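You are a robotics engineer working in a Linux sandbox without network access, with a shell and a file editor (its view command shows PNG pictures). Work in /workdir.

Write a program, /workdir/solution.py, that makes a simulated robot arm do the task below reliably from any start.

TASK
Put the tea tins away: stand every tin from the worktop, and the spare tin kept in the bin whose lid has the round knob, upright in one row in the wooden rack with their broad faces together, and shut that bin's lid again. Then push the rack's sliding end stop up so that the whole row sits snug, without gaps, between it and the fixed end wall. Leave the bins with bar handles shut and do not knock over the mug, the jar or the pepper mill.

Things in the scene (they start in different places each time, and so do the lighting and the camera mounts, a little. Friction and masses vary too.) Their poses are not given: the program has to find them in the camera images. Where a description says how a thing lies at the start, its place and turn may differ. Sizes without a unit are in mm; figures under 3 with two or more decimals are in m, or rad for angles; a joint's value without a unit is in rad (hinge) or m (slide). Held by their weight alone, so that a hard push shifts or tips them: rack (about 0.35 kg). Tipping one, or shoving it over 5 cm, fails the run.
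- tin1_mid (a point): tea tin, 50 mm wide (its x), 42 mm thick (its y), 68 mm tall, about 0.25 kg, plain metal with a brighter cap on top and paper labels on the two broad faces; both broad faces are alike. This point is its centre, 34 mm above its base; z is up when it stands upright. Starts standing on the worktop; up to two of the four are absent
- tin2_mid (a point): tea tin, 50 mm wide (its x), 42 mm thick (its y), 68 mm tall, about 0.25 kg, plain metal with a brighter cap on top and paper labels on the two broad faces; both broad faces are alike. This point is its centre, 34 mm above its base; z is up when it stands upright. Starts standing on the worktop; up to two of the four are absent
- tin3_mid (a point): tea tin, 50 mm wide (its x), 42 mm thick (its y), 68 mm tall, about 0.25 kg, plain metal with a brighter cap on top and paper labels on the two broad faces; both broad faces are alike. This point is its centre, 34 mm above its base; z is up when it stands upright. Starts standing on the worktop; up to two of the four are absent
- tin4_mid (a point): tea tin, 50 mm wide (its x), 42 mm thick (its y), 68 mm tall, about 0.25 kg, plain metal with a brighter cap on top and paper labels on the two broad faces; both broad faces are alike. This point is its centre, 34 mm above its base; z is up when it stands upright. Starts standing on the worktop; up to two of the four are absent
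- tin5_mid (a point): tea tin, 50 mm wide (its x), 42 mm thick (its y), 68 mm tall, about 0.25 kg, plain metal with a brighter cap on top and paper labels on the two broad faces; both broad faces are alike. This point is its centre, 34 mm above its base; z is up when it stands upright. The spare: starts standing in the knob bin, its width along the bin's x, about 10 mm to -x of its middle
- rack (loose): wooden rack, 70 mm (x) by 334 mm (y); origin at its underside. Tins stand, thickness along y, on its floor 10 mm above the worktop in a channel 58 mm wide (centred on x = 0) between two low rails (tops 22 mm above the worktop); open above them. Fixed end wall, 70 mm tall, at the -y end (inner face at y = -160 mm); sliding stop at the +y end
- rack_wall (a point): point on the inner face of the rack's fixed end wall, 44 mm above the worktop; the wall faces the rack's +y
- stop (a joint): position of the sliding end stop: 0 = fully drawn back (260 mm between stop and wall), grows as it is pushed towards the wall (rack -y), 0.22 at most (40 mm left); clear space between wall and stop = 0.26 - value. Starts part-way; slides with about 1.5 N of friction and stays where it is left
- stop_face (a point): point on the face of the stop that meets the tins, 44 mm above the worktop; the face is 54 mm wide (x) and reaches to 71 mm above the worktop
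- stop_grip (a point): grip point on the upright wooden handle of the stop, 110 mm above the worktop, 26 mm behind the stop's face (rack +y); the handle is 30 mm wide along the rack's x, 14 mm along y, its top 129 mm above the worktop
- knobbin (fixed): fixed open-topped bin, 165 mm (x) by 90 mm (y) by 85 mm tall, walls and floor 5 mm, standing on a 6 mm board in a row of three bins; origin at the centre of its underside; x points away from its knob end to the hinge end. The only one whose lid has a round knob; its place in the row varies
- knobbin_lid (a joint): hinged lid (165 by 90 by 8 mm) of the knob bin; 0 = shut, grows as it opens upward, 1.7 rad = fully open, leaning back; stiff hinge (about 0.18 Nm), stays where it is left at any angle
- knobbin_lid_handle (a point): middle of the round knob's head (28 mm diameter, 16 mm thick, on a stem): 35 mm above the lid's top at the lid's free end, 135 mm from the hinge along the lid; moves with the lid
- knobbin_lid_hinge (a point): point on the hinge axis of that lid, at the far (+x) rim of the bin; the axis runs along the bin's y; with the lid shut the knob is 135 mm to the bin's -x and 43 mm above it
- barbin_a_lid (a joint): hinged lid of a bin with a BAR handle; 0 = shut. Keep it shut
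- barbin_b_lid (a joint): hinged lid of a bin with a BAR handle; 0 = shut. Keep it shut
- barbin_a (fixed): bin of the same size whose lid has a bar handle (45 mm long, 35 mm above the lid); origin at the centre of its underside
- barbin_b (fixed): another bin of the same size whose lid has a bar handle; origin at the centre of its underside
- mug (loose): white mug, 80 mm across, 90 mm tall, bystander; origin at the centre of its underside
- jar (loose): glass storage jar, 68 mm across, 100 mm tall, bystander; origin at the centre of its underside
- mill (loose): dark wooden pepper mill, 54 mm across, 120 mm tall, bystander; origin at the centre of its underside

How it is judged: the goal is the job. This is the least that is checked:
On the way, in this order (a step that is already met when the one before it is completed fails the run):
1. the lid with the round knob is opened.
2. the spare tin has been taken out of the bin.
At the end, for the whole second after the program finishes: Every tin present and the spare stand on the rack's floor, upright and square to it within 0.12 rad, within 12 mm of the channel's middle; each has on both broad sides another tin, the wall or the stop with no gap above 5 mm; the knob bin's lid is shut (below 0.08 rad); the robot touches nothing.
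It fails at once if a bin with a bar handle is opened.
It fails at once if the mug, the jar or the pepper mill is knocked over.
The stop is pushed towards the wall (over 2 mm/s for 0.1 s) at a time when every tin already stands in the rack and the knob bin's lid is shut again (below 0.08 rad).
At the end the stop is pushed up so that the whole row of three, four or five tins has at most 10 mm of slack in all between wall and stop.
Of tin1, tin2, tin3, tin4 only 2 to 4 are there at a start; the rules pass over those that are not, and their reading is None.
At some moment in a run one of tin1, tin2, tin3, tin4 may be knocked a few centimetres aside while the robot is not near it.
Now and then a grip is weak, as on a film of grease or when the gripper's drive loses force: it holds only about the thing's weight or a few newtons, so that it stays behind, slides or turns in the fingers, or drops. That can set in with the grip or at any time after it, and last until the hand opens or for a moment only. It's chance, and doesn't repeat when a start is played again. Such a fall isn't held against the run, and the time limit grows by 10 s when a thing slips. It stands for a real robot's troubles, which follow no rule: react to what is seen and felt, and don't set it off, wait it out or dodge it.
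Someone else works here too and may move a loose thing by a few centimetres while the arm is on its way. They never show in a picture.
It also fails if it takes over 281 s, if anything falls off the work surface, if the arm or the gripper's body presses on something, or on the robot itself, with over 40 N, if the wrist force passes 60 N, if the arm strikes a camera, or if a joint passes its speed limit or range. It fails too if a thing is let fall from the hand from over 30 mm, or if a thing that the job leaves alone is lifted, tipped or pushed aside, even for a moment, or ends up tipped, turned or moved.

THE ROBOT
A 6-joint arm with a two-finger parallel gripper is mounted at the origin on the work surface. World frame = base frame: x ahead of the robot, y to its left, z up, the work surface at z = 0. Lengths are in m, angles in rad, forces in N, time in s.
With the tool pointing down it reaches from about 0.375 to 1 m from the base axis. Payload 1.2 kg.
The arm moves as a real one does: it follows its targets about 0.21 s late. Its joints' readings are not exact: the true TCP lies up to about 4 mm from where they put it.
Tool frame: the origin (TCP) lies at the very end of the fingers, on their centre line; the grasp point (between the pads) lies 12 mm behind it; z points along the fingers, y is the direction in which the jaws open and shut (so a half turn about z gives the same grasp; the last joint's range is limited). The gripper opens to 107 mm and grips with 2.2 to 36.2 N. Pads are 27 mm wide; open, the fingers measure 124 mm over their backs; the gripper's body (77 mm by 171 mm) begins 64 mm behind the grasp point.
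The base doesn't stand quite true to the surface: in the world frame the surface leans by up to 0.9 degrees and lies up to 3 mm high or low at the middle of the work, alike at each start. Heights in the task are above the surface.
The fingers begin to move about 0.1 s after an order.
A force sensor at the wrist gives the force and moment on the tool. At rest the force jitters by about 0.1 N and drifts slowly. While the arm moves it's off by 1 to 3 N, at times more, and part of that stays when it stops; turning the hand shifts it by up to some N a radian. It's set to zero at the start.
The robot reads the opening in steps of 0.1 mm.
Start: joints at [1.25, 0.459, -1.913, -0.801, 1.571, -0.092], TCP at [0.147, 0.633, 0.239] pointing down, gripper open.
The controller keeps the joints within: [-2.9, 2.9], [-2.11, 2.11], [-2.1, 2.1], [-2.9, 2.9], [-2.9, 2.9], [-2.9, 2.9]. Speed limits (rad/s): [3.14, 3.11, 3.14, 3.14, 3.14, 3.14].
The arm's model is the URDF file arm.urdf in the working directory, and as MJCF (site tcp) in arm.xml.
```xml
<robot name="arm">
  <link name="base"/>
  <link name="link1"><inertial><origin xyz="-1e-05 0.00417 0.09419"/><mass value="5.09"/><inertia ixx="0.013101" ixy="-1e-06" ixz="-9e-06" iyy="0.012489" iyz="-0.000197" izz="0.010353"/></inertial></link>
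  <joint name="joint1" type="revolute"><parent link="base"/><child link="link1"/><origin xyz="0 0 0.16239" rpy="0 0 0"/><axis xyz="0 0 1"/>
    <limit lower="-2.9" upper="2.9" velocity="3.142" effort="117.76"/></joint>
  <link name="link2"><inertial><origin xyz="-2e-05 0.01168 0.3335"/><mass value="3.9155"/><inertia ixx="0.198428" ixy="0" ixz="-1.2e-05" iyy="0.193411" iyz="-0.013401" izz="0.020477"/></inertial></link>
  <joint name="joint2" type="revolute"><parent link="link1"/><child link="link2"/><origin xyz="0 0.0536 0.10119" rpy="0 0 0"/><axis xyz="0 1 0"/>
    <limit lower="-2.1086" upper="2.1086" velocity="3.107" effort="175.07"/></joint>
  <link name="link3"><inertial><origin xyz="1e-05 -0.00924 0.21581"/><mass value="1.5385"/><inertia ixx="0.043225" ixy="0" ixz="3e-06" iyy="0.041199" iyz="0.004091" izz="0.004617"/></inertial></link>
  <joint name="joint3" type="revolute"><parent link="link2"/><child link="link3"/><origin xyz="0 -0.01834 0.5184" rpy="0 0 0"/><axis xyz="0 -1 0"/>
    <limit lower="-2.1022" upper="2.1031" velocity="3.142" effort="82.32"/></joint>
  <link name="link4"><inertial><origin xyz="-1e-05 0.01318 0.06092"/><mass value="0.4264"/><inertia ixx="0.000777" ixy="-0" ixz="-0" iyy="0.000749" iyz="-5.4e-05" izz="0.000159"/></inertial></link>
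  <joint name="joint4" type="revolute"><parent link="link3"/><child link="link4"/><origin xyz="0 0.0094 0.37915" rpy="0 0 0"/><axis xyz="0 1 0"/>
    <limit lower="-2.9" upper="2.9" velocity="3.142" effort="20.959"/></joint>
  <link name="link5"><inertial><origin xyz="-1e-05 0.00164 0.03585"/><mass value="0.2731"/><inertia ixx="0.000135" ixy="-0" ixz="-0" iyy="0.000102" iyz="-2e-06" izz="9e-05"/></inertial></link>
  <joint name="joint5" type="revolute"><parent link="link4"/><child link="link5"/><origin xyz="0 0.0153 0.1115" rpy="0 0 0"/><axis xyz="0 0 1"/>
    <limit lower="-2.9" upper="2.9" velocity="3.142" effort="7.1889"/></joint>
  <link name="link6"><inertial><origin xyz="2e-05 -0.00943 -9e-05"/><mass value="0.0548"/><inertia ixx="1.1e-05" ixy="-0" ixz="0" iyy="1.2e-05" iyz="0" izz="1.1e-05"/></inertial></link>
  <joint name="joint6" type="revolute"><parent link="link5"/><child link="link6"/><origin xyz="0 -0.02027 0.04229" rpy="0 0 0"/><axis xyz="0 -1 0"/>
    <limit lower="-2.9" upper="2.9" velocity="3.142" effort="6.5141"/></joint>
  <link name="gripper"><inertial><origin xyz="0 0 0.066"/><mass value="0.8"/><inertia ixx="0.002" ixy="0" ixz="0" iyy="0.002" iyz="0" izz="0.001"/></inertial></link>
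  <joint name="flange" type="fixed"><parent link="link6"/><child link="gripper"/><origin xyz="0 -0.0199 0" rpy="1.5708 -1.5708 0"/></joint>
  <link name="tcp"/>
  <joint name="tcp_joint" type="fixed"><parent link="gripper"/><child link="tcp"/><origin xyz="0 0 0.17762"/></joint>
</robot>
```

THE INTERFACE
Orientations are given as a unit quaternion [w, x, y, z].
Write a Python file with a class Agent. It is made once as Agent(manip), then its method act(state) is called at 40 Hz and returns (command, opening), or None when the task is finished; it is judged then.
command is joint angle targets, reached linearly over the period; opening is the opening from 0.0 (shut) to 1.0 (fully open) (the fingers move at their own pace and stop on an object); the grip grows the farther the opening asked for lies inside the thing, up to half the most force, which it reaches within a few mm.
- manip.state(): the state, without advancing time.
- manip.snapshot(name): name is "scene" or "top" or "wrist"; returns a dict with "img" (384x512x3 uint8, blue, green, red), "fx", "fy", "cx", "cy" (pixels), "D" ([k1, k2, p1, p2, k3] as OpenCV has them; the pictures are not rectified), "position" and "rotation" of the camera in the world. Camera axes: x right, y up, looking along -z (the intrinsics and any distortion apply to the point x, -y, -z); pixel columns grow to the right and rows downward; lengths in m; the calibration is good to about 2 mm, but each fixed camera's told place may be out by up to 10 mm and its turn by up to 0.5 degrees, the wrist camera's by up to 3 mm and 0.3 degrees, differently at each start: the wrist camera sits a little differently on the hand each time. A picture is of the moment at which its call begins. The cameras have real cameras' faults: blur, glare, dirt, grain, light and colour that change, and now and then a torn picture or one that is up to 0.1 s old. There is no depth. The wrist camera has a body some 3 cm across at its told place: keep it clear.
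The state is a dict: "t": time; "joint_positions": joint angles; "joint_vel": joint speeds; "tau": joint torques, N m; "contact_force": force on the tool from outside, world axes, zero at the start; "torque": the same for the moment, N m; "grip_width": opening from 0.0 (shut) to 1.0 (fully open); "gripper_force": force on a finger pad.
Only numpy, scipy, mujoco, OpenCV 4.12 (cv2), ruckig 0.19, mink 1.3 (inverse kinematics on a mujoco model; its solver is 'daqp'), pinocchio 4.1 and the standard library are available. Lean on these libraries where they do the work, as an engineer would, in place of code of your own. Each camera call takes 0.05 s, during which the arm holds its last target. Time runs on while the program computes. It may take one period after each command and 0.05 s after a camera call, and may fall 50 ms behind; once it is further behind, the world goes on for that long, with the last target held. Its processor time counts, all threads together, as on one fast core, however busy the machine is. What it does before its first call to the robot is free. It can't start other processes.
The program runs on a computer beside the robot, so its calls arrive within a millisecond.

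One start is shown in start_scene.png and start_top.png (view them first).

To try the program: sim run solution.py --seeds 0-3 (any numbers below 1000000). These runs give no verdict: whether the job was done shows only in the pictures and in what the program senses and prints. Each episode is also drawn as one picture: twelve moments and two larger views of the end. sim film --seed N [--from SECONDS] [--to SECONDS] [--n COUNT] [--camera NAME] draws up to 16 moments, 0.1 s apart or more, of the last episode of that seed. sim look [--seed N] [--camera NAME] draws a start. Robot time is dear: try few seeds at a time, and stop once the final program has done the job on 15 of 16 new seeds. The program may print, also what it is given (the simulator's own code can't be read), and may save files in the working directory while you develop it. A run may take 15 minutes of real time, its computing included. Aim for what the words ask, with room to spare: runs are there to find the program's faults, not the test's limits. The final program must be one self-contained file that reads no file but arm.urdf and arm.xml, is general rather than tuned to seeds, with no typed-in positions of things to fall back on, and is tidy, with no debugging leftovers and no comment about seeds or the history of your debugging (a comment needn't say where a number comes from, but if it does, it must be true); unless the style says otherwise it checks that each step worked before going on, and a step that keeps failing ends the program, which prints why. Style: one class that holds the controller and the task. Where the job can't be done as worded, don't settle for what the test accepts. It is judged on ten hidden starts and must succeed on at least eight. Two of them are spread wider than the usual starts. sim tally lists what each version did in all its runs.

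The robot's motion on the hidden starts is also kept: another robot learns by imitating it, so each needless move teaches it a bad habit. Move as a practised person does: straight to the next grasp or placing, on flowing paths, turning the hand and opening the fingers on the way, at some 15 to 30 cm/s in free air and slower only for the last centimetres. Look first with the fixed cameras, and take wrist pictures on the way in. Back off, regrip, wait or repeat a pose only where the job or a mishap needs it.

View /workdir/start_scene.png

View /workdir/start_top.png

```bash
cd /workdir; ls -la; cat arm.xml; sim --help; nproc; which python python3
```

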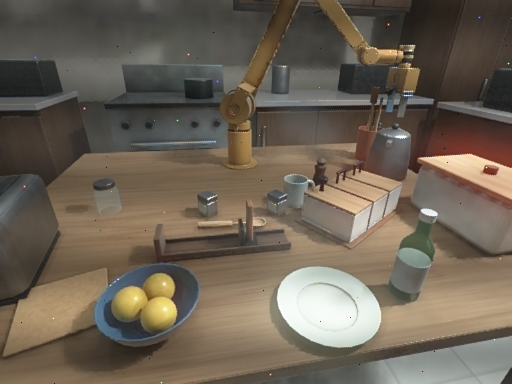

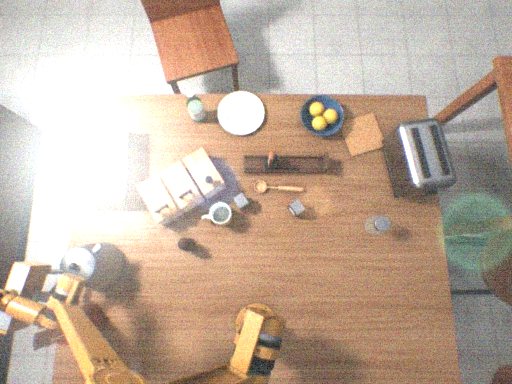

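```text
total 608
drwxr-xr-x  3 agent agent   4096 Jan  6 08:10 .
drwxr-xr-x 23 root  root    4096 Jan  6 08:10 ..
-rw-r--r--  1 agent agent   3038 Jan  1  1970 arm.urdf
-rw-r--r--  1 agent agent   2074 Jan  1  1970 arm.xml
drwxr-xr-x  2 agent agent   4096 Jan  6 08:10 pics
-rw-r--r--  1 agent agent 235170 Jan  1  1970 start_scene.png
-rw-r--r--  1 agent agent 363667 Jan  1  1970 start_top.png
<mujoco model="arm">
  <compiler angle="radian" eulerseq="XYZ"/>
  <worldbody>
    <body name="link1" pos="0 0 0.16239" euler="0 0 0">
      <joint name="joint1" axis="0 0 1" range="-2.9 2.9" armature="2.62"/>
      <inertial pos="-1e-05 0.00417 0.09419" mass="5.09" fullinertia="0.013101 0.012489 0.010353 -1e-06 -9e-06 -0.000197"/>
      <body name="link2" pos="0 0.0536 0.10119" euler="0 0 0">
        <joint name="joint2" axis="0 1 0" range="-2.1086 2.1086" armature="6.61"/>
        <inertial pos="-2e-05 0.01168 0.3335" mass="3.9155" fullinertia="0.198428 0.193411 0.020477 0 -1.2e-05 -0.013401"/>
        <body name="link3" pos="0 -0.01834 0.5184" euler="0 0 0">
          <joint name="joint3" axis="0 -1 0" range="-2.1022 2.1031" armature="0.94"/>
          <inertial pos="1e-05 -0.00924 0.21581" mass="1.5385" fullinertia="0.043225 0.041199 0.004617 0 3e-06 0.004091"/>
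          <body name="link4" pos="0 0.0094 0.37915" euler="0 0 0">
            <joint name="joint4" axis="0 1 0" range="-2.9 2.9" armature="0.122"/>
            <inertial pos="-1e-05 0.01318 0.06092" mass="0.4264" fullinertia="0.000777 0.000749 0.000159 -0 -0 -5.4e-05"/>
            <body name="link5" pos="0 0.0153 0.1115" euler="0 0 0">
              <joint name="joint5" axis="0 0 1" range="-2.9 2.9" armature="0.0224"/>
              <inertial pos="-1e-05 0.00164 0.03585" mass="0.2731" fullinertia="0.000135 0.000102 9e-05 -0 -0 -2e-06"/>
              <body name="link6" pos="0 -0.02027 0.04229" euler="0 0 0">
                <joint name="joint6" axis="0 -1 0" range="-2.9 2.9" armature="0.013"/>
                <inertial pos="2e-05 -0.00943 -9e-05" mass="0.0548" fullinertia="1.1e-05 1.2e-05 1.1e-05 -0 0 0"/>
                <body name="gripper" pos="0 -0.0199 0" euler="1.5708 -1.5708 0">
                  <inertial pos="0 0 0.066" mass="0.8" diaginertia="0.002 0.002 0.001"/>
                  <site name="tcp" pos="0 0 0.17762"/>
                </body>
              </body>
            </body>
          </body>
        </body>
      </body>
    </body>
  </worldbody>
</mujoco>usage: sim [-h] {run,look,film,tally} ...

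positional arguments:
  {run,look,film,tally}

options:
  -h, --help            show this help message and exit
4
/bin/python
/bin/python3
```

```bash
cd /workdir; for c in run look film tally; do sim $c --help; done; python -c "import sys;print(sys.version)"; pip list 2>/dev/null; which gcc g++
```

```bash
cd /workdir; time sim look --seed 1; ls pics
```

```text
usage: sim run [-h] [--seeds SEEDS] [--film] program

positional arguments:
  program

options:
  -h, --help     show this help message and exit
  --seeds SEEDS
  --film
usage: sim look [-h] [--seed SEED] [--camera CAMERA]

options:
  -h, --help       show this help message and exit
  --seed SEED
  --camera CAMERA
usage: sim film [-h] [--seed SEED] [--from START] [--to STOP] [--n N]
                [--camera CAMERA]

options:
  -h, --help       show this help message and exit
  --seed SEED
  --from START
  --to STOP
  --n N
  --camera CAMERA
usage: sim tally [-h] [program]

positional arguments:
  program

options:
  -h, --help  show this help message and exit
3.13.15 (main, Aug  5 2026, 12:25:43) [GCC 15.3.0]
which: no gcc in (/usr/local/sbin:/usr/local/bin:/usr/sbin:/usr/bin:/sbin:/bin)
which: no g++ in (/usr/local/sbin:/usr/local/bin:/usr/sbin:/usr/bin:/sbin:/bin)
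```

```text
picture: /workdir/pics/look_1.png
look_1.png

real	0m1.787s
user	0m0.018s
sys	0m0.010s
```

View /workdir/pics/look_1.png

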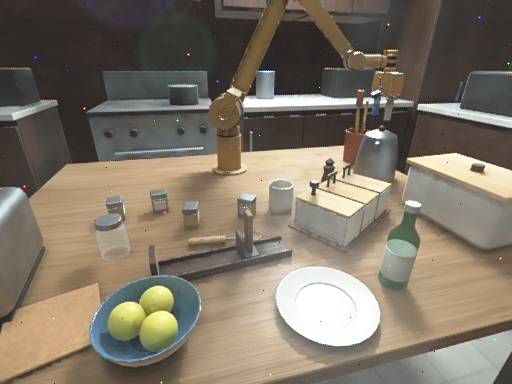

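```bash
cd /workdir; rm data/*; cat > dev/cap.py <<'E'
import pickle
class Agent:
    def __init__(s, manip):
        s.m=manip
    def act(s, st):
        d={'st':st}
        for n in ['top','scene','wrist']:
            d[n]=[s.m.snapshot(n) for i in range(4 if n!='wrist' else 1)]
        pickle.dump(d,open('/workdir/data/cap_tmp.pkl','wb'))
        return None
E
for s in $(seq 0 23); do sim run dev/cap.py --seeds $s >/dev/null; mv data/cap_tmp.pkl data/cap_$s.pkl; done
cat > dev/mont.py <<'E'
import pickle,cv2,numpy as np,sys
for k in range(2):
  T=[];S=[]
  for s in range(12*k,12*k+12):
    d=pickle.load(open(f'data/cap_{s}.pkl','rb'))
    t=cv2.resize(d['top'][0]['img'][80:300,110:430],None,fx=2,fy=2,interpolation=cv2.INTER_CUBIC); cv2.putText(t,str(s),(5,25),0,1,(0,0,255),2);T.append(t)
    t=cv2.resize(d['scene'][0]['img'][110:330,60:440],None,fx=1.7,fy=1.7,interpolation=cv2.INTER_CUBIC); cv2.putText(t,str(s),(5,25),0,1,(0,0,255),2);S.append(t)
  cv2.imwrite(f'pics/mt{k}.png',np.vstack([np.hstack(T[i:i+3]) for i in range(0,12,3)]))
  cv2.imwrite(f'pics/ms{k}.png',np.vstack([np.hstack(S[i:i+3]) for i in range(0,12,3)]))
E
python dev/mont.py
```

View /workdir/pics/mt0.png

View /workdir/pics/ms0.png

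View /workdir/pics/mt1.png

View /workdir/pics/ms1.png

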